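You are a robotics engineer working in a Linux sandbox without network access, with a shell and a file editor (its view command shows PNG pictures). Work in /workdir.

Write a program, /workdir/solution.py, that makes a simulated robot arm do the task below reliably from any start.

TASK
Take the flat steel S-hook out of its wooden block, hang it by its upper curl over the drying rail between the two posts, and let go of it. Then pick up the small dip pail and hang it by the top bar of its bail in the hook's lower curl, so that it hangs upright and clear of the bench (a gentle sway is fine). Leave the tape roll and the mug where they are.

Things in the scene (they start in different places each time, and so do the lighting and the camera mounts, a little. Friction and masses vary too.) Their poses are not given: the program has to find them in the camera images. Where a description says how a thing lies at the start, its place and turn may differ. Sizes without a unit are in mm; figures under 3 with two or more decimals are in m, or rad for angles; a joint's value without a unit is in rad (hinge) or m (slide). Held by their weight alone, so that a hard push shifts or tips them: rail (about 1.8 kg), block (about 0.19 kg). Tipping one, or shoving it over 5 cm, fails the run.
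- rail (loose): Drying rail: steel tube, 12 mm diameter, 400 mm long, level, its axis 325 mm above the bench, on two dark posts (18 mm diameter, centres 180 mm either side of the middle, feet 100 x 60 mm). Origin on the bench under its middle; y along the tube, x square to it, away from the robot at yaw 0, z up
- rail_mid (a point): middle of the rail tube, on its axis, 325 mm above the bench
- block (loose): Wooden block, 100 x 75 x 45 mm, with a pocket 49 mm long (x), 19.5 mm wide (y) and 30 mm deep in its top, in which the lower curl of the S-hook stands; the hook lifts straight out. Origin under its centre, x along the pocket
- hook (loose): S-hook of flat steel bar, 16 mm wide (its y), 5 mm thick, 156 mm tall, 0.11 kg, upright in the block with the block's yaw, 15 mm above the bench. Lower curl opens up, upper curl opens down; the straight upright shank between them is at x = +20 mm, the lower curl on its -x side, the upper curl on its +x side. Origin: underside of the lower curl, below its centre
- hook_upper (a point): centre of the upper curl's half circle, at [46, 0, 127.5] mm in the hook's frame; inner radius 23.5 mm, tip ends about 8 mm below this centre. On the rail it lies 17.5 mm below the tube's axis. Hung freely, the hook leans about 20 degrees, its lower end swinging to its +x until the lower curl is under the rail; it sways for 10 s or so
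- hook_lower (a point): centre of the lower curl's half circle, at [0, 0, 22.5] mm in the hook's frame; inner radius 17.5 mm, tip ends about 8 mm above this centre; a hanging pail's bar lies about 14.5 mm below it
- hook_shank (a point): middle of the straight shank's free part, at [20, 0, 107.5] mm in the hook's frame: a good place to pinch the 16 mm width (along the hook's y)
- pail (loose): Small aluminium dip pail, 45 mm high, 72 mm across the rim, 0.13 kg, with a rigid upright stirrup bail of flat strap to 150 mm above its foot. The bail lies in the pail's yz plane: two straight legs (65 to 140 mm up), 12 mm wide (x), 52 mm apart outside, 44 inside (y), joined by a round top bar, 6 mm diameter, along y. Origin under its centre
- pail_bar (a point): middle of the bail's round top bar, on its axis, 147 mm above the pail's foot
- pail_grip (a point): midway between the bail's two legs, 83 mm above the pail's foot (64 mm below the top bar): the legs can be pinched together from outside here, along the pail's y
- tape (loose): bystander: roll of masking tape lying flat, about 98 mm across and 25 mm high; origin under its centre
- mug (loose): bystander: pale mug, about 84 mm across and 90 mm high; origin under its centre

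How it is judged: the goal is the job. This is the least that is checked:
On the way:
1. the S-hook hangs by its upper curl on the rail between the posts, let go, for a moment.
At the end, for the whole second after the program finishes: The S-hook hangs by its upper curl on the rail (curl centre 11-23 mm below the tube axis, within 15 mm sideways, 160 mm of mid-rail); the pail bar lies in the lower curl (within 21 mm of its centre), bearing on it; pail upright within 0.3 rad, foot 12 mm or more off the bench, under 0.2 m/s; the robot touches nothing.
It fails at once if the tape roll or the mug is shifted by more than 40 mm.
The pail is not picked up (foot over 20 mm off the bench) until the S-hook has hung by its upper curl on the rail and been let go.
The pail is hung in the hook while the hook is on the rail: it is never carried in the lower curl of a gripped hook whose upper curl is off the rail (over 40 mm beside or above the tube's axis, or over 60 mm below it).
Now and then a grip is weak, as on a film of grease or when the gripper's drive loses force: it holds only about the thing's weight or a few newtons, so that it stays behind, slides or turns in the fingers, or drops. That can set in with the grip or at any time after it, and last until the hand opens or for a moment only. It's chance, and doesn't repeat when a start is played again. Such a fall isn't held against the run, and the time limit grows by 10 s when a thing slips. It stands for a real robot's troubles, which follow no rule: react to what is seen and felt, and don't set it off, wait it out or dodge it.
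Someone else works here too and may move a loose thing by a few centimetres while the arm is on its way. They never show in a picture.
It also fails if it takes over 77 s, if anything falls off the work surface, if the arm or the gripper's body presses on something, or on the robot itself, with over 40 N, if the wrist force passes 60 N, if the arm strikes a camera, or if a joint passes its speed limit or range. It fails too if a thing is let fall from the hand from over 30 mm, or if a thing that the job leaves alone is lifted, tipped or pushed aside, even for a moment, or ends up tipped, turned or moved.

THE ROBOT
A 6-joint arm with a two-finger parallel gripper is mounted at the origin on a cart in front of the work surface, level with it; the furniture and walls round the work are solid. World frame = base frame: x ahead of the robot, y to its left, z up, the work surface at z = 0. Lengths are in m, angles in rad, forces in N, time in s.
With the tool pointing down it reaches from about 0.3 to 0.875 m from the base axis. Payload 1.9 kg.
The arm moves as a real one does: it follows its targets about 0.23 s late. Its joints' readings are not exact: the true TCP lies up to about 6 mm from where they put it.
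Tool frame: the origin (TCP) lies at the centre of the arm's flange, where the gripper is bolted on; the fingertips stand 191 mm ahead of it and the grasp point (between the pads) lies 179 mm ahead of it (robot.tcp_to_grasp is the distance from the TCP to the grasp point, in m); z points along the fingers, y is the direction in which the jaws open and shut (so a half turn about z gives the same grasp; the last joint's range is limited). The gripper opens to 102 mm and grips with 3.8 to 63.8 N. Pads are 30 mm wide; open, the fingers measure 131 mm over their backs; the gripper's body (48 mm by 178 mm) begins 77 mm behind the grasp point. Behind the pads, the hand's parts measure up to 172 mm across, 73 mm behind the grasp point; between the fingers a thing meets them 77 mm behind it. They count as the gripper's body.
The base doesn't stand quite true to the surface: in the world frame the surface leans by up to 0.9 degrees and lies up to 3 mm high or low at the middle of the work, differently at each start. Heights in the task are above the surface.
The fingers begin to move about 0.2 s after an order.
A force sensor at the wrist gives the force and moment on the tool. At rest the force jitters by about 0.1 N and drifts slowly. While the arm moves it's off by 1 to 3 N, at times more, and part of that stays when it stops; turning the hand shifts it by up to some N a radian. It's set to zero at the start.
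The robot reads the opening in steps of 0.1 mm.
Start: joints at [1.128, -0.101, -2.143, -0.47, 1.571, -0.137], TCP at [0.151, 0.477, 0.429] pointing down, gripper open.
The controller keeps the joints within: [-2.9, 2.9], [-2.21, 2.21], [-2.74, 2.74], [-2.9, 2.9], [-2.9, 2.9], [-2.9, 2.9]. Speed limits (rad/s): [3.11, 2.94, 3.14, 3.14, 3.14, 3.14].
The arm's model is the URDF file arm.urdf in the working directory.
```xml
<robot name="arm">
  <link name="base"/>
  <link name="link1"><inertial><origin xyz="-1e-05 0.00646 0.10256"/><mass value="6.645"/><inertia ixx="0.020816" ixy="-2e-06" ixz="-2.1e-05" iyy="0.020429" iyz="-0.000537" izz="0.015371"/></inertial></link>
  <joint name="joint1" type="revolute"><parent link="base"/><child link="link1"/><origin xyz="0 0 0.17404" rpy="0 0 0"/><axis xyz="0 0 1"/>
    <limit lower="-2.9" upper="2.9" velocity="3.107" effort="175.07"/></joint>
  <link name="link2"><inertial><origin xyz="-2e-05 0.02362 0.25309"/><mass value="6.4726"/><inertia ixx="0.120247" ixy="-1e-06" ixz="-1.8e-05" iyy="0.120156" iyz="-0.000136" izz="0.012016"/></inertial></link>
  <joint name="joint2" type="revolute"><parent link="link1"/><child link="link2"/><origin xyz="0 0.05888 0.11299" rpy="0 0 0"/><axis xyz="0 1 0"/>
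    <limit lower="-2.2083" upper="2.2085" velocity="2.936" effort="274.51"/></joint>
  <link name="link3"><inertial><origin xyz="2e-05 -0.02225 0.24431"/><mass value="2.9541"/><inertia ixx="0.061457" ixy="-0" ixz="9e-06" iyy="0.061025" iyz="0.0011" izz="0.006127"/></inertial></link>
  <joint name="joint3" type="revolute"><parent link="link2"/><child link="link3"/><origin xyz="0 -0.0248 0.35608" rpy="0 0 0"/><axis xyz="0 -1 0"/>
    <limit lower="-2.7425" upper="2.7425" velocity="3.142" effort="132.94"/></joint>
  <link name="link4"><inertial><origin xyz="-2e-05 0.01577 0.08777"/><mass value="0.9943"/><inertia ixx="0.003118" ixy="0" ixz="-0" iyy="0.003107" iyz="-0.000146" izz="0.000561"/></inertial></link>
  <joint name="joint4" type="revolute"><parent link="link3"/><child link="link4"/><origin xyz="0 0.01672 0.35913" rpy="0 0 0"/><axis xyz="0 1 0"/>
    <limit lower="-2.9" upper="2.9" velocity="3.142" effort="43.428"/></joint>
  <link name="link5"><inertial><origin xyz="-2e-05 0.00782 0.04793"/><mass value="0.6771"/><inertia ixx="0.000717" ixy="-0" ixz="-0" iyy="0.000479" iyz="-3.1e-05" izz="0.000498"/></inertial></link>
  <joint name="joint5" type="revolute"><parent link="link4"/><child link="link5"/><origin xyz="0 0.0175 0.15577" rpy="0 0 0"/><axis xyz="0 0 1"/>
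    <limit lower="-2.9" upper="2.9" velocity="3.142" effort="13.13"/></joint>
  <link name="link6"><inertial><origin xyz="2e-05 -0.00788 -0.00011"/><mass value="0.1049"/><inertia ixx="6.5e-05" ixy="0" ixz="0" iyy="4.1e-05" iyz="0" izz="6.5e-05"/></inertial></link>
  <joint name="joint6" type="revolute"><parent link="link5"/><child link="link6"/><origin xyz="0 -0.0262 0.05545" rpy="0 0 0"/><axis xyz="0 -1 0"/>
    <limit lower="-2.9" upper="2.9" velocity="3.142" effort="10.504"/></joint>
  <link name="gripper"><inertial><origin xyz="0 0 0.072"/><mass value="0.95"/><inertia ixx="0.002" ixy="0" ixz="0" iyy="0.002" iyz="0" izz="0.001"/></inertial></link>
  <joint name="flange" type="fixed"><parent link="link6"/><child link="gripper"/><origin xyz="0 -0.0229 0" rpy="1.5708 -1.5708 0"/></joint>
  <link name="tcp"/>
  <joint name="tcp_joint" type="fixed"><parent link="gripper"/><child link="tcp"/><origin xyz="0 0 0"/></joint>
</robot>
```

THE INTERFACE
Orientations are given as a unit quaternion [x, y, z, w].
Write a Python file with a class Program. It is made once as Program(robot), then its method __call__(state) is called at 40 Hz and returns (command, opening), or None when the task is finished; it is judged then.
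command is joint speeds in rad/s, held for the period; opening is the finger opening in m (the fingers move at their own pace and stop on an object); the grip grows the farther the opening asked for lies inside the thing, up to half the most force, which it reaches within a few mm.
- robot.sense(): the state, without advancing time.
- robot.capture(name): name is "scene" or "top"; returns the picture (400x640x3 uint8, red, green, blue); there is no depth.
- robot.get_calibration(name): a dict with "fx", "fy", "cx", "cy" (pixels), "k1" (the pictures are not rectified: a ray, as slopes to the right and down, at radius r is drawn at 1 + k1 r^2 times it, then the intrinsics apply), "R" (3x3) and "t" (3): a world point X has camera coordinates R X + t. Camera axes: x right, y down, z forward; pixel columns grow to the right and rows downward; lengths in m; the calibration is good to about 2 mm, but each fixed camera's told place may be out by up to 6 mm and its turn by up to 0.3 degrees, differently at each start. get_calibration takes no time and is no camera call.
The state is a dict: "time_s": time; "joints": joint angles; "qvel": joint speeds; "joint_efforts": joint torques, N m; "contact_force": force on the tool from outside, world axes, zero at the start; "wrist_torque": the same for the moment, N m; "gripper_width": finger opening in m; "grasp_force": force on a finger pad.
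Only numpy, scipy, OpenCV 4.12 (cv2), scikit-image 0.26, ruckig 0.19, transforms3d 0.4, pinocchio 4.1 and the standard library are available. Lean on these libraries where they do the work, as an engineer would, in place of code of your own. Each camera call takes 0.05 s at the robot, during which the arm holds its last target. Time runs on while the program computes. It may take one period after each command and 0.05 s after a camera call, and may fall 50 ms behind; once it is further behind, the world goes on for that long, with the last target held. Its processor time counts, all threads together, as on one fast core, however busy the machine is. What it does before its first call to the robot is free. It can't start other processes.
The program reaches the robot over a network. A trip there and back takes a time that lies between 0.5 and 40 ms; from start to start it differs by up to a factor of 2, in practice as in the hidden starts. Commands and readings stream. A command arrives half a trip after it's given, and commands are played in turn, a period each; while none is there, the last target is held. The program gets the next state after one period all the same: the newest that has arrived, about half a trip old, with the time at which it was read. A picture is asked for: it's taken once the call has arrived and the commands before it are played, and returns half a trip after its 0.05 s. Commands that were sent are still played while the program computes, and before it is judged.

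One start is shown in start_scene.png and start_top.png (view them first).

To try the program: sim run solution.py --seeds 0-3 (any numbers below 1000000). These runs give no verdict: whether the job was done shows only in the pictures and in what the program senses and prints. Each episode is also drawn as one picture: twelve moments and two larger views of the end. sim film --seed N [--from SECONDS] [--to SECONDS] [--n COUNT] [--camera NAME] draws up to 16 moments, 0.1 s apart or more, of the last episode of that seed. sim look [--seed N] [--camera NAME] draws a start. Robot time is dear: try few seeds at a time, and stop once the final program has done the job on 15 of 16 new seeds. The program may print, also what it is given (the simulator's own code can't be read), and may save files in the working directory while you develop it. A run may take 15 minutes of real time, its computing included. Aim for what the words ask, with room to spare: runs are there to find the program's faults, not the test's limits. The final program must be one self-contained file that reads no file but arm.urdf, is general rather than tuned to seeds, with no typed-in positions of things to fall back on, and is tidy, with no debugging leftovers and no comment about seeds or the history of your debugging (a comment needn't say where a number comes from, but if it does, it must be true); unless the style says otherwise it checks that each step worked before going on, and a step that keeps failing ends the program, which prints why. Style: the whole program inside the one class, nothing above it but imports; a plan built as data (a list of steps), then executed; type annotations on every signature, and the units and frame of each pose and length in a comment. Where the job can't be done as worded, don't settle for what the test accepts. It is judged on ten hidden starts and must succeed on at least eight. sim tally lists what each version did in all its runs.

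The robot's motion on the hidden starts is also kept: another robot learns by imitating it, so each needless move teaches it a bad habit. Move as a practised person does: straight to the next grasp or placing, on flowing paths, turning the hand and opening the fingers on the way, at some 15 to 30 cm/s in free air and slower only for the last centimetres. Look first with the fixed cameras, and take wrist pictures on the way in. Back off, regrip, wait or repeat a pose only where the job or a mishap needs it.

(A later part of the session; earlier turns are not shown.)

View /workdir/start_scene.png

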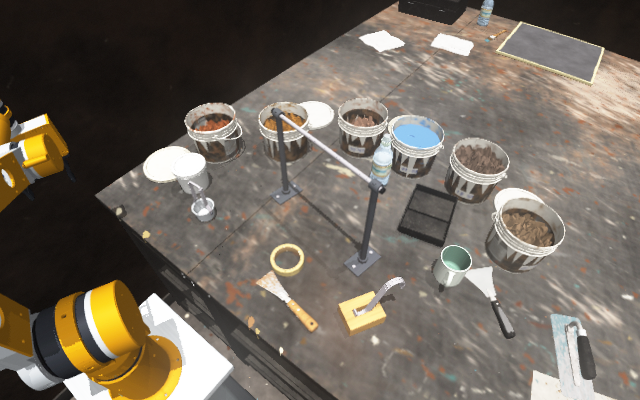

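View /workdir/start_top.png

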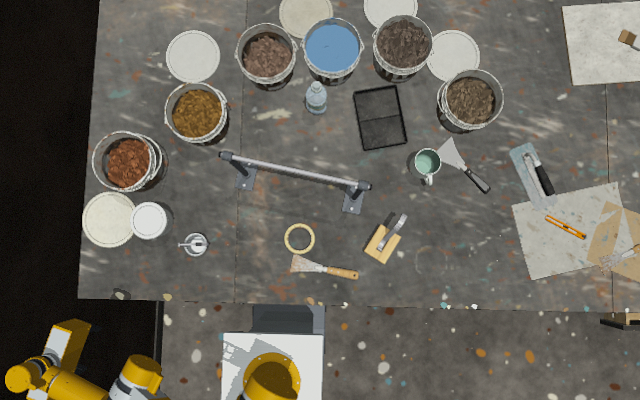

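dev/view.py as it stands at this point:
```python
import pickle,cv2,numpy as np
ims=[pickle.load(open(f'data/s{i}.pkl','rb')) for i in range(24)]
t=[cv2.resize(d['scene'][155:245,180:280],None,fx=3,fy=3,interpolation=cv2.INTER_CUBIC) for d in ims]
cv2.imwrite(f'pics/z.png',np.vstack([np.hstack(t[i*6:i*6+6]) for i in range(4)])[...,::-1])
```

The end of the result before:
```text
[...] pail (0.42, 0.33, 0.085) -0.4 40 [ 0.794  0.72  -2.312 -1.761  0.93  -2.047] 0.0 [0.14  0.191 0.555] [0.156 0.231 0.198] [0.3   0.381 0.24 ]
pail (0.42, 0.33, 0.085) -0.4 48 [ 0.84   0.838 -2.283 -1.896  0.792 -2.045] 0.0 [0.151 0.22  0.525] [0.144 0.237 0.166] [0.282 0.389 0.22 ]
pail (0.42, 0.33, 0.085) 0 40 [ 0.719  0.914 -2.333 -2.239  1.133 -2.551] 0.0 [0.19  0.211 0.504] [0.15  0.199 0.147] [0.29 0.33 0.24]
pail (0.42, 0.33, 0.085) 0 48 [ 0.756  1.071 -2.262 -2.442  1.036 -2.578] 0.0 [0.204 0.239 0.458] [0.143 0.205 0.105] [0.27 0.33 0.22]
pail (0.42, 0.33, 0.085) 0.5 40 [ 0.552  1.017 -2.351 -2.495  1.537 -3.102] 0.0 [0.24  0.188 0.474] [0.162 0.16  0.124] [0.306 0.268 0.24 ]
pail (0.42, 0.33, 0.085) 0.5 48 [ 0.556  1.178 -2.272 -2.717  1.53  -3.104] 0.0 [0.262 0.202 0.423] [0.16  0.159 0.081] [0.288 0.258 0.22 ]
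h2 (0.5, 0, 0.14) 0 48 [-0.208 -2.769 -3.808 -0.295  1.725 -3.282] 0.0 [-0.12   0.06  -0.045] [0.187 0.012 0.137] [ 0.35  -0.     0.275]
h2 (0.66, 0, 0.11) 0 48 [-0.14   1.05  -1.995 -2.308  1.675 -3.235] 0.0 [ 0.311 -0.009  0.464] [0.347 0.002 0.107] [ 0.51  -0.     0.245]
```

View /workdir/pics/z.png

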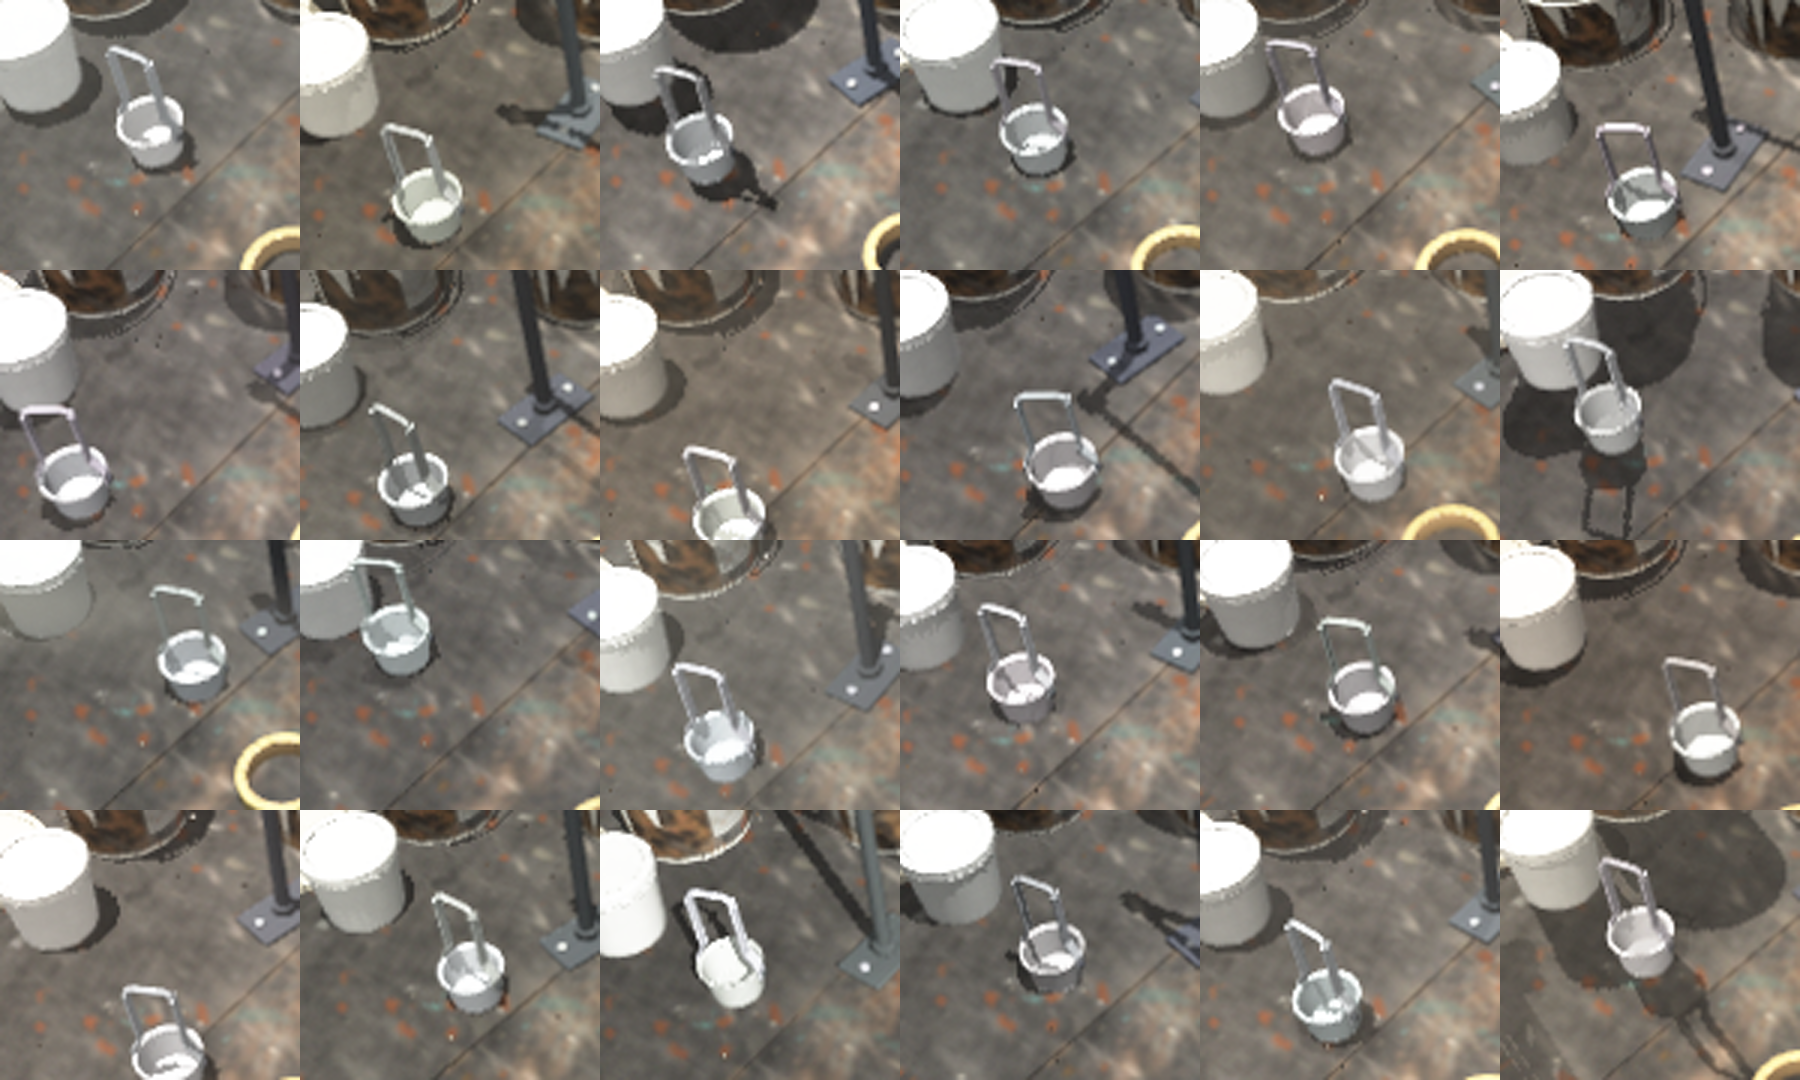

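```bash
cd /workdir; cat > dev/p_head.py <<'E'
from collections import deque
from collections.abc import Callable, Iterator
from types import SimpleNamespace
from typing import Any

import cv2
import numpy as np
import pinocchio as pin


class Program:
E
cat > dev/p_vision.py <<'E'
    # ------------------------------------------------------------------ shapes

    @staticmethod
    def _pose(xyz: Any, yaw: float = 0.0, pitch: float = 0.0) -> pin.SE3:
        """Pose at xyz (m), turned by yaw about z and then by pitch about its own y (rad)."""
        return pin.SE3(pin.rpy.rpyToMatrix(0.0, float(pitch), float(yaw)), np.array(xyz, float))

    @staticmethod
    def _yaw(pose: pin.SE3) -> float:
        """Heading (rad, world) of a pose, read from its y axis so that pitch does not matter."""
        return float(np.arctan2(-pose.rotation[0, 1], pose.rotation[1, 1]))

    @staticmethod
    def _stroke(line: Any, radius: float = 0.0, strap: tuple = (0.0, 0.0), shade: int = 0,
                faces: Any = None) -> np.ndarray:
        """Samples along a polyline (mm, thing's frame), one row each, in m.

        The line is a rod of this radius, a strap with these half sizes (along y, across), or the
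        edge between two faces of a wooden box. shade: 1 lighter than its surroundings, -1 darker,
        0 either. Columns: point, tangent, two side vectors, radius, shade, is a box edge.
        """
        line = np.array(line, float)
        point, tangent = (line[1:] + line[:-1]) / 2, np.diff(line, axis=0)
        tangent /= np.linalg.norm(tangent, axis=1, keepdims=True)
        wide = np.tile([0.0, 1.0, 0.0], (len(point), 1))
        sides = np.hstack([wide * strap[0], np.cross(tangent, wide) * strap[1]]) / 1000
        if faces is not None:
            sides[:] = np.ravel(faces)
        kind = np.tile([radius / 1000, shade, faces is not None], (len(point), 1))
        return np.hstack([point / 1000, tangent, sides, kind])

    def _make_shapes(self) -> dict[str, np.ndarray]:
        """The things' outlines; the figures are mm in each thing's own frame."""
        def arc(x: float, z: float, radius: float, start: float, stop: float) -> np.ndarray:
            angle = np.radians(np.linspace(start, stop, 19))
            return np.c_[x + radius * np.cos(angle), 0 * angle, z + radius * np.sin(angle)]

        line, stroke = np.linspace, self._stroke
        shank = stroke(line([20, 0, 36], [20, 0, 127.5], 20), strap=(8, 2.5))
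        upper = stroke(arc(46, 127.5, 26, 180, -15), strap=(8, 2.5))
        lower = stroke(np.vstack([arc(0, 22.5, 20, 160, 360), [20, 0, 36]]), strap=(8, 2.5))

        box, half, axes = [], np.array([50, 37.5, 22.5]), np.eye(3)
        for i, j, k in ((0, 1, 2), (1, 2, 0), (2, 0, 1)):
            for a, b in ((1, 1), (1, -1), (-1, 1), (-1, -1)):
                middle = (a * axes[j] + b * axes[k] + axes[2]) * half
                reach = axes[i] * (half[i] - 3)
                box.append(stroke(line(middle - reach, middle + reach, int(half[i] / 4)),
                                  shade=1, faces=(a * axes[j], b * axes[k])))

        turn = line(0, 2 * np.pi, 41)
        pail = [stroke(np.c_[35 * np.cos(turn), 35 * np.sin(turn), 44 + 0 * turn], 1.5, shade=1),
                stroke(line([0, -24, 147], [0, 24, 147], 17), 3, shade=1)]
        pail += [stroke(line([0, y, 65], [0, y, 142], 11), strap=(2, 6)) for y in (-24, 24)]

        rail = [stroke(line([0, -160, 325], [0, 160, 325], 41), 6, shade=1)]
        rail += [stroke(line([0, y, 25], [0, y, 305], 26), 9, shade=-1) for y in (-180, 180)]
        return {"rail": np.vstack(rail), "block": np.vstack(box + [shank, upper]),
                "hook": np.vstack([lower, shank, upper]), "pail": np.vstack(pail)}

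    # ------------------------------------------------------------------ vision

    @staticmethod
    def _project(camera: SimpleNamespace, points: np.ndarray) -> np.ndarray:
        """Pixels of world points (m), lens distortion included."""
        local = (points - camera.pose.translation) @ camera.pose.rotation
        ray = local[..., :2] / local[..., 2:]
        return ray * (1 + camera.k1 * (ray * ray).sum(-1, keepdims=True)) * camera.focal + camera.centre

    def _camera(self, name: str) -> SimpleNamespace:
        """A camera's intrinsics (pixels) and its told pose in the world (m)."""
        told = self.robot.get_calibration(name)
        return SimpleNamespace(
            pose=pin.SE3(np.array(told["R"]), np.array(told["t"])).inverse(), k1=told["k1"],
            focal=np.array([told["fx"], told["fy"]]), centre=np.array([told["cx"], told["cy"]]))

    def _view(self, name: str, image: np.ndarray, joints: np.ndarray, width: float) -> SimpleNamespace:
        """A picture made ready for fitting: lightness, woodiness, their slopes, the arm's cover."""
        red, green, blue = cv2.split(image.astype(np.float32))
        total = red + green + blue + 60
        light = cv2.log(total)
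        wood = np.clip((np.minimum(red, 1.4 * green) - blue) / total, 0.04, 0.2) * 6
        slopes = cv2.merge([cv2.Scharr(layer, -1, *axis, scale=1 / 32)
                            for layer in (light, wood) for axis in ((1, 0), (0, 1))])
        camera = self.cameras[name]
        cover = np.zeros(light.shape, np.uint8)
        for corners in self._arm_parts(joints, width):
            hull = cv2.convexHull(np.round(self._project(camera, corners)).astype(np.int32))
            cv2.fillConvexPoly(cover, hull, 1)
        slopes[cover > 0] = 0
        return SimpleNamespace(camera=camera, light=light, wood=wood, slopes=slopes, cover=cover,
                               hand=self._hand(joints))

    def _outline(self, name: str, pose: pin.SE3, view: SimpleNamespace) -> SimpleNamespace:
        """The samples of a thing at a world pose as the camera would see them."""
        shape, camera = self.shapes[name], view.camera
        point, tangent, side_a, side_b = (shape[:, i:i + 3] @ pose.rotation.T for i in (0, 3, 6, 9))
        point += pose.translation
        sight = point - camera.pose.translation
        sight /= np.linalg.norm(sight, axis=1, keepdims=True)
        across = np.cross(tangent, sight)
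        weight = np.linalg.norm(across, axis=1)
        across /= weight[:, None] + 1e-9
        edge = shape[:, 14] > 0
        across[edge] *= np.sign(((side_a + side_b) * across).sum(1))[edge, None]
        weight[edge] *= ((side_a * sight).sum(1) * (side_b * sight).sum(1) < 0)[edge]

        pixel = self._project(camera, point)
        motion = (self._project(camera, point[:, None] + 1e-4 * np.eye(3)) - pixel[:, None]) / 1e-4
        normal = np.einsum("ni,nij->nj", tangent, motion)[:, ::-1] * [1, -1]
        normal /= np.linalg.norm(normal, axis=1, keepdims=True) + 1e-9
        gain = np.einsum("nij,nj->ni", motion, normal)      # pixels along the normal per m moved
        scale = (gain * across).sum(1)
        normal, gain = normal * np.sign(scale)[:, None], gain * np.sign(scale)[:, None]
        half = abs((side_a * across).sum(1)) + abs((side_b * across).sum(1)) + shape[:, 12]
        half = np.where(edge, 0.0, np.maximum(half * abs(scale), 1.1))
        keep = weight > 0.3
        column, row = np.clip(np.round(pixel).astype(int), 0, np.array(view.cover.shape[::-1]) - 1).T
        return SimpleNamespace(point=point[keep], pixel=pixel[keep], motion=motion[keep],
                               normal=normal[keep], gain=gain[keep], half=half[keep], edge=edge[keep],
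                               shade=shape[keep, 13], weight=weight[keep],
                               clear=view.cover[row, column][keep] == 0)

    @staticmethod
    def _response(view: SimpleNamespace, outline: SimpleNamespace, shifts: np.ndarray) -> np.ndarray:
        """How well (-1 to 1) each sample matches the picture at each shift (pixels, K x N x 2)."""
        normal = outline.normal.astype(np.float32)
        centre = (outline.pixel + shifts).astype(np.float32)
        total = 0.0
        for side in (np.where(outline.edge, 1, -1), np.ones(len(normal))):
            at = centre + (normal * (side * outline.half)[:, None]).astype(np.float32)
            slopes = cv2.remap(view.slopes, at, None, cv2.INTER_LINEAR)
            light = slopes[..., 0] * normal[:, 0] + slopes[..., 1] * normal[:, 1]
            wood = slopes[..., 2] * normal[:, 0] + slopes[..., 3] * normal[:, 1]
            slope = np.where(outline.shade == 0, abs(light) + 0.5 * abs(wood),
                             np.where(outline.edge, wood, light) * (-side * outline.shade).astype(np.float32))
            total = total + slope / (abs(slope) + 0.1) / 2
        return total

    def _match(self, name: str, pose: pin.SE3, views: list) -> float:
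        """Mean match of the samples that the arm does not hide."""
        total, count = 0.0, 10.0
        for view in views:
            outline = self._outline(name, pose, view)
            weight = outline.weight * outline.clear
            total += self._response(view, outline, np.zeros((1, 1, 2)))[0] @ weight
            count += weight.sum()
        return total / count

    def _search(self, name: str, poses: list, shifts: np.ndarray, views: list) -> tuple[float, pin.SE3]:
        """The best match among the poses, each tried at each shift (m, world, K x 3)."""
        scores = np.zeros((len(poses), len(shifts)))
        for score, pose in zip(scores, poses):
            for view in views:
                outline = self._outline(name, pose, view)
                moved = np.tensordot(shifts, outline.motion, (1, 1))
                score += self._response(view, outline, moved) @ outline.weight / outline.weight.sum()
        i, k = np.unravel_index(scores.argmax(), scores.shape)
        return scores[i, k] / len(views), self._pose(shifts[k]) * poses[i]

    @staticmethod
    def _grid(step: float, *reach: float) -> np.ndarray:
        """Points of a grid of this step that reaches this far either way along each axis."""
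        axes = [np.arange(-round(r / step), round(r / step) + 1) * step for r in reach]
        return np.stack(np.meshgrid(*axes), -1).reshape(-1, len(reach))

    def _fit(self, things: dict[str, tuple], views: list, adjust_cameras: bool = False) -> dict[str, pin.SE3]:
        """Refine poses on the pictures' edges, and optionally the cameras' poses with them.

        things: name -> (world pose, pivot (m, thing's frame), spread of the three shifts (m) and
        three turns (rad) in the thing's frame).
        """
        offsets = np.arange(-5, 5.01, 0.25)                  # pixels
        spread = [thing[2] for thing in things.values()]
        spread = np.concatenate(spread + [self.CAMERA_SPREAD] * (len(views) * adjust_cameras))
        rows, profiles, weights = [], [], []
        for i, (name, (pose, pivot, _)) in enumerate(things.items()):
            for k, view in enumerate(views):
                outline = self._outline(name, pose, view)
                row = np.zeros((len(outline.point), len(spread)))
                frames = [(i, pose * self._pose(pivot), 1)]
                frames += [(len(things) + k, view.camera.pose, -1)] * adjust_cameras
                for slot, frame, sign in frames:
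                    moment = np.cross(outline.point - frame.translation, outline.gain)
                    row[:, 6 * slot:6 * slot + 6] = sign * np.hstack([outline.gain @ frame.rotation,
                                                                      moment @ frame.rotation])
                rows.append(row * spread)
                profiles.append(self._response(view, outline, offsets[:, None, None] * outline.normal).T)
                weights.append(outline.weight * outline.clear)
        rows, weights = np.vstack(rows), np.concatenate(weights)
        likely = np.exp(8 * np.vstack(profiles))
        change = np.zeros(len(spread))
        for blur in np.repeat([1.6, 1.1, 0.8, 0.6], 3):      # pixels
            belief = likely * np.exp(-0.5 * ((offsets - (rows @ change)[:, None]) / blur) ** 2)
            mass = belief.sum(1) + 1e-9
            trust = weights * mass / (mass + 100 * blur)
            change = np.linalg.solve(rows.T * trust @ rows + np.eye(len(spread)),
                                     rows.T @ (trust * (belief @ offsets) / mass))
        steps = [pin.exp6(step) for step in (change * spread).reshape(-1, 6)]
        for view, step in zip(views, steps[len(things):]):
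            view.camera.pose = view.camera.pose * step
        return {name: pose * self._pose(pivot) * step * self._pose(pivot).inverse()
                for (name, (pose, pivot, _)), step in zip(things.items(), steps)}

    def _spot(self, name: str, view: SimpleNamespace) -> list[pin.SE3]:
        """Likely world poses of a standing thing, from its plan shape, anywhere within reach."""
        cell = 0.005                                         # m
        height, layer, reach, turns = {                      # m above the bench; m; rad
            "rail": (0.325, view.light, 0.2, np.arange(-0.8, 0.81, 0.04)),
            "block": (0.045, view.wood, 0.07, np.arange(-1.5, 1.6, 0.2)),
            "pail": (0.045, view.light, 0.05, [0.0])}[name]
        x, y = np.meshgrid(np.arange(0.15, 0.9, cell), np.arange(-0.65, 0.65, cell), indexing="ij")
        pixels = self._project(view.camera, np.dstack([x, y, np.full_like(x, height)]))
        plan = cv2.remap(layer, pixels.astype(np.float32), None, cv2.INTER_LINEAR)
        span = np.arange(-round(reach / cell), round(reach / cell) + 1) * cell
        dx, dy = np.meshgrid(span, span, indexing="ij")
        maps = []
        for yaw in turns:
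            u, v = abs(dx * np.cos(yaw) + dy * np.sin(yaw)), abs(dy * np.cos(yaw) - dx * np.sin(yaw))
            if name == "rail":
                inside, near = (u < 0.006) & (v < 0.165), (u < 0.016) & (v < 0.195)
            elif name == "block":
                inside, near = (u < 0.05) & (v < 0.0375), (u < 0.062) & (v < 0.05)
            else:
                inside, near = abs(np.hypot(u, v) - 0.033) < 0.004, abs(np.hypot(u, v) - 0.039) < 0.01
            kernel = inside / inside.sum() - (near & ~inside) / (near & ~inside).sum()
            maps.append(cv2.filter2D(plan, -1, kernel.astype(np.float32)))
        best, turn, found = np.max(maps, 0), np.argmax(maps, 0), []
        for _ in range(6 if name == "pail" else 2):
            at = np.unravel_index(best.argmax(), best.shape)
            found.append(self._pose([x[at], y[at], 0], turns[turn[at]]))
            best[np.hypot(x - x[at], y - y[at]) < 0.04] = -np.inf
        return found

    def _turned(self, pose: pin.SE3, turns: Any) -> list[pin.SE3]:
        """The pose turned about its own z by each angle (rad)."""
        return [pose * self._pose([0, 0, 0], turn) for turn in turns]

    def _survey(self, views: list) -> dict[str, pin.SE3]:
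        """World poses of rail, block and pail; also brings the two cameras into agreement."""
        scene, top = views
        turns = {"rail": [-0.02, 0, 0.02], "block": np.add.outer([0, np.pi], [-0.1, 0, 0.1]).ravel(),
                 "pail": np.arange(-1.2, 1.9, 0.25)}
        near, poses = self._grid(0.003, 0.006, 0.006, 0), {}
        for name in ("rail", "block"):
            poses[name] = max((self._search(name, self._turned(pose, turns[name]), near, [top])
                               for pose in self._spot(name, top)), key=lambda found: found[0])[1]
        shifts, score = self._grid(1.0, 9, 9), 0.0           # pixels
        for name, pose in poses.items():
            outline = self._outline(name, pose, scene)
            score = score + self._response(scene, outline, shifts[:, None]) @ outline.weight
        right, down = shifts[np.argmax(score)] / scene.camera.focal
        told = scene.camera.pose
        scene.camera.pose = told * pin.exp6(np.array([0, 0, 0, down, -right, 0]))
        poses["pail"] = max((self._search("pail", self._turned(pose, turns["pail"]), near, views)
                             for pose in self._spot("pail", top)), key=lambda found: found[0])[1]
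        return poses, told
E
```

```bash
cd /workdir; python - <<'E'
s=open('dev/p_vision.py').read()
s=s.replace('''        return SimpleNamespace(
            pose=pin.SE3(np.array(told["R"]), np.array(told["t"])).inverse(), k1=told["k1"],
            focal=np.array([told["fx"], told["fy"]]), centre=np.array([told["cx"], told["cy"]]))''','''        pose = pin.SE3(np.array(told["R"]), np.array(told["t"])).inverse()
        return SimpleNamespace(pose=pose, told=pose, k1=told["k1"], focal=np.array([told["fx"], told["fy"]]),
                               centre=np.array([told["cx"], told["cy"]]))''')
s=s.replace('''        change = np.zeros(len(spread))
''','''        change, prior = np.zeros(len(spread)), np.zeros((len(spread) // 6, 6))
        for view, mean in zip(views, prior[len(things):]):
            mean[:] = pin.log6(view.camera.pose.actInv(view.camera.told)).vector / self.CAMERA_SPREAD
''')
s=s.replace("rows.T @ (trust * (belief @ offsets) / mass))","rows.T @ (trust * (belief @ offsets) / mass) + prior.ravel())")
s=s.replace('''        told = scene.camera.pose
        scene.camera.pose = told *''','''        scene.camera.pose = scene.camera.pose *''')
s=s.replace('''        return poses, told
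''','''        things = {name: (pose, (0, 0, 0), self.STANDING_SPREAD) for name, pose in poses.items()}
        return self._fit(things, views, adjust_cameras=True)
''')
open('dev/p_vision.py','w').write(s)
E
cat > dev/p_tmp.py <<'E'
    CAMERA_SPREAD = np.array([0.0035] * 3 + [0.003] * 3)
    STANDING_SPREAD = np.array([0.01, 0.01, 0.002, 0.007, 0.007, 0.2])
    def __init__(self, robot):
        self.robot=robot
        self.model=pin.buildModelFromUrdf('arm.urdf'); self.data=self.model.createData(); self.tcp=self.model.getFrameId('tcp')
        self.shapes=self._make_shapes()
        self.cameras={n:self._camera(n) for n in ('scene','top')}
    def _hand(self,q):
        pin.framesForwardKinematics(self.model,self.data,q)
        return self.data.oMf[self.tcp]*self._pose([0,0,.1794])
    def _arm_parts(self,q,w): return []
E
cat dev/p_head.py dev/p_tmp.py dev/p_vision.py > dev/v0.py
cat > dev/tv.py <<'E'
import sys,pickle,time,cv2,numpy as np,pinocchio as pin,importlib
sys.path[:0]=['dev','.']
np.set_printoptions(precision=3,suppress=True,linewidth=170)
cv2.setNumThreads(1)
class Rb:
    tcp_to_grasp=.1794
    def __init__(s,d): s.d=d
    def get_calibration(s,n): return s.d[n+'_cal']
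def tile(P,img,view,items,centre,half=45,k=3):
    c=np.round(P._project(view.camera,np.array(centre))).astype(int)
    M=np.array([[k,0,-k*(c[0]-half)],[0,k,-k*(c[1]-half)]],float)
    t=cv2.warpAffine(img,M,(2*half*k,2*half*k),flags=cv2.INTER_CUBIC)
    for n,p in items:
        o=P._outline(n,p,view)
        for sg in(-1,1):
            for u,cl in zip((o.pixel+sg*o.normal*o.half[:,None])*k+M[:,2],o.clear):
                cv2.circle(t,tuple(np.round(u).astype(int)),0,(255,0,0) if cl else (0,0,255),-1)
    return t
if __name__=='__main__':
    Program=importlib.import_module(sys.argv[1]).Program
    T=[]
    for i in range(24):
        d=pickle.load(open(f'data/s{i}.pkl','rb'));P=Program(Rb(d));t=time.process_time()
        P.cameras={n:P._camera(n) for n in ('scene','top')}
        V=[P._view(n,d[n],d['state']['joints'],.1) for n in('scene','top')]
        ps=P._survey(V);t=time.process_time()-t
        print(i,'%.2f'%t,*[f"{n} {p.translation} {P._yaw(p):.2f} {P._match(n,p,V[:1]):.2f} {P._match(n,p,V[1:]):.2f}|" for n,p in ps.items()],*[np.round(pin.log6(v.camera.told.actInv(v.camera.pose)).vector*1000).astype(int) for v in V])
        T.append(np.hstack([tile(P,d[n],v,ps.items(),ps[o].translation+[0,0,.08],35,4) for o in('block','pail') for n,v in zip(('scene','top'),V)]))
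    for j in range(2): cv2.imwrite(f'pics/z{j}.png',np.hstack([np.vstack(T[12*j:12*j+6]),np.vstack(T[12*j+6:12*j+12])])[...,::-1])
E
python dev/tv.py v0
```

View /workdir/pics/z0.png

```text
0 0.25 rail [ 0.689 -0.123  0.   ] -0.19 0.41 0.55| block [0.728 0.479 0.001] -1.55 0.11 0.28| pail [ 0.511  0.203 -0.001] 0.10 0.44 0.40| [ 2  1  0 -2  3  0] [ 0  1  0  0  0 -1]
1 0.23 rail [ 0.703 -0.052 -0.001] 0.18 0.23 0.51| block [ 0.424 -0.394  0.001] -0.45 0.48 0.54| pail [ 0.45   0.178 -0.   ] 0.33 0.44 0.36| [-3  1 -1  0 -2  1] [ 1 -1  0  2  1 -1]
2 0.22 rail [0.293 0.325 0.001] 0.02 0.01 0.22| block [ 0.509 -0.267 -0.   ] -0.68 0.50 0.58| pail [ 0.461  0.223 -0.   ] 0.34 0.54 0.48| [ 2 -1  1  1  2 -2] [-1  1  0 -1 -1  1]
3 0.22 rail [ 0.71  -0.043  0.001] 0.08 0.46 0.52| block [ 0.722  0.453 -0.   ] -1.47 0.08 0.22| pail [ 0.479  0.229 -0.001] 0.47 0.46 0.37| [ 1  0  0  0 -1  0] [-1  0 -1 -1 -1  1]
4 0.22 rail [ 0.204 -0.036 -0.   ] -0.00 0.21 0.26| block [ 0.713  0.476 -0.001] -1.45 0.12 0.32| pail [ 0.502  0.244 -0.   ] 0.50 0.07 0.38| [ 1 -6  0  5  0  2] [ 2  2  0 -1  2 -1]
5 0.21 rail [0.635 0.001 0.001] 0.17 0.66 0.55| block [ 0.725  0.476 -0.   ] -1.49 0.14 0.34| pail [ 0.487  0.183 -0.   ] 0.57 0.47 0.38| [-1  2  1 -1  0 -2] [ 1 -1 -1  0  1  1]
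6 0.22 rail [ 0.689 -0.019 -0.   ] -0.09 0.55 0.56| block [ 0.828  0.294 -0.   ] 0.69 0.28 0.20| pail [0.413 0.223 0.001] 0.57 0.37 0.43| [ 0  3  2 -1 -1 -3] [-1  0 -1  0  0  3]
7 0.22 rail [ 0.61 -0.04  0.  ] -0.11 0.61 0.55| block [ 0.453 -0.265  0.001] -0.43 0.15 0.57| pail [ 0.452  0.179 -0.001] -0.00 0.15 0.42| [ 5  3 -1 -2  4  1] [-3  0  0  0 -3 -1]
8 0.22 rail [ 0.678 -0.056  0.   ] -0.02 0.57 0.56| block [0.149 0.605 0.   ] 1.60 0.05 0.15| pail [ 0.42   0.125 -0.001] 0.35 0.46 0.40| [-2  1  0  0 -1  0] [-1 -1 -1  2 -1  0]
9 0.22 rail [0.638 0.02  0.001] -0.16 0.63 0.55| block [ 0.462 -0.282  0.001] -0.34 0.48 0.56| pail [ 0.473  0.129 -0.001] 0.60 0.42 0.38| [3 0 3 1 2 1] [ 0  2  0 -1 -1 -1]
10 0.21 rail [ 0.208 -0.041  0.   ] -0.00 -0.02 0.26| block [ 0.489 -0.215  0.   ] -0.50 0.49 0.58| pail [0.483 0.132 0.   ] 0.27 0.43 0.30| [-1  2  2 -1  0 -1] [0 0 0 1 0 1]
11 0.21 rail [ 0.63  -0.081  0.   ] -0.19 0.51 0.57| block [ 0.476 -0.311  0.001] -0.72 0.49 0.56| pail [ 0.453  0.249 -0.002] 0.34 0.47 0.46| [-1 -1 -1  1 -1  1] [ 0  0  0  0 -1  0]
12 0.21 rail [ 0.63  -0.023  0.   ] -0.13 0.62 0.56| block [0.726 0.481 0.001] -1.52 0.13 0.34| pail [ 0.525  0.169 -0.001] 0.30 0.37 0.32| [-2  0  0  1 -2  0] [ 1  0 -1  0  2  0]
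13 0.21 rail [ 0.694 -0.051  0.   ] -0.09 0.49 0.56| block [ 0.493 -0.311 -0.   ] -0.82 0.49 0.57| pail [0.504 0.267 0.   ] 0.51 0.45 0.40| [ 1  0  2  0  1 -1] [1 1 0 0 0 1]
14 0.22 rail [ 0.666 -0.028  0.001] 0.12 0.50 0.55| block [ 0.454 -0.332  0.   ] -0.64 0.49 0.56| pail [ 0.46   0.192 -0.001] 0.35 0.37 0.34| [-1  1  1  0 -1  1] [ 0  0 -1  0 -1  0]
15 0.22 rail [ 0.712 -0.066 -0.001] 0.12 0.34 0.53| block [0.726 0.48  0.001] -1.39 0.24 0.23| pail [0.5   0.234 0.003] 0.30 0.10 0.43| [  7  11   3 -10   6  -4] [-5  0  0  1 -5  2]
16 0.21 rail [ 0.688 -0.038  0.   ] -0.05 0.56 0.55| block [ 0.147  0.621 -0.001] 1.45 0.06 0.24| pail [ 0.481  0.166 -0.001] -0.39 0.18 0.32| [-8 -4 -1  3 -7  2] [ 3 -2  1  2  4 -1]
17 0.20 rail [ 0.697 -0.078  0.001] -0.06 0.42 0.53| block [ 0.483 -0.338  0.001] -0.35 0.50 0.55| pail [ 0.489  0.113 -0.001] 0.47 0.45 0.42| [ 0  4  2 -2  0  1] [1 0 0 1 0 0]
18 0.21 rail [0.639 0.005 0.001] -0.17 0.60 0.57| block [ 0.503 -0.293 -0.   ] -0.49 0.50 0.60| pail [ 0.424  0.118 -0.001] 0.59 0.42 0.40| [-3 -1  2  1 -3 -1] [ 1 -1 -2  0  0  1]
19 0.21 rail [ 0.597 -0.031  0.001] -0.16 0.56 0.58| block [ 0.451 -0.395 -0.   ] -0.75 0.51 0.57| pail [ 0.487  0.184 -0.001] 0.19 0.44 0.36| [ 0 -2  3  2  1 -1] [ 2  1 -2 -2  1  0]
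20 0.22 rail [ 0.636 -0.074  0.001] 0.01 0.40 0.57| block [ 0.504 -0.408  0.001] -0.41 0.51 0.51| pail [ 0.502  0.204 -0.002] 0.38 0.38 0.38| [ 0  2 -1 -1  0  0] [-1 -1  1  0 -1  0]
21 0.22 rail [ 0.633 -0.058  0.001] -0.12 0.59 0.52| block [ 0.461 -0.286  0.   ] -0.56 0.53 0.52| pail [ 0.494  0.215 -0.   ] 0.17 0.45 0.42| [-2  2  5  0  1  1] [ 1  0 -1  0  0 -1]
22 0.23 rail [ 0.694 -0.04  -0.   ] 0.02 0.50 0.56| block [ 0.711  0.466 -0.   ] -2.95 0.14 0.29| pail [ 0.458  0.174 -0.   ] 0.02 0.42 0.42| [ 3 -2 -2  2  1  0] [ 0  1 -1  0  0  1]
23 0.21 rail [ 0.674 -0.056  0.001] -0.15 0.49 0.60| block [ 0.485 -0.244  0.001] -0.52 0.50 0.60| pail [ 0.483  0.217 -0.002] 0.32 0.47 0.51| [1 2 2 0 1 2] [ 0  0 -1  0 -1 -1]
```

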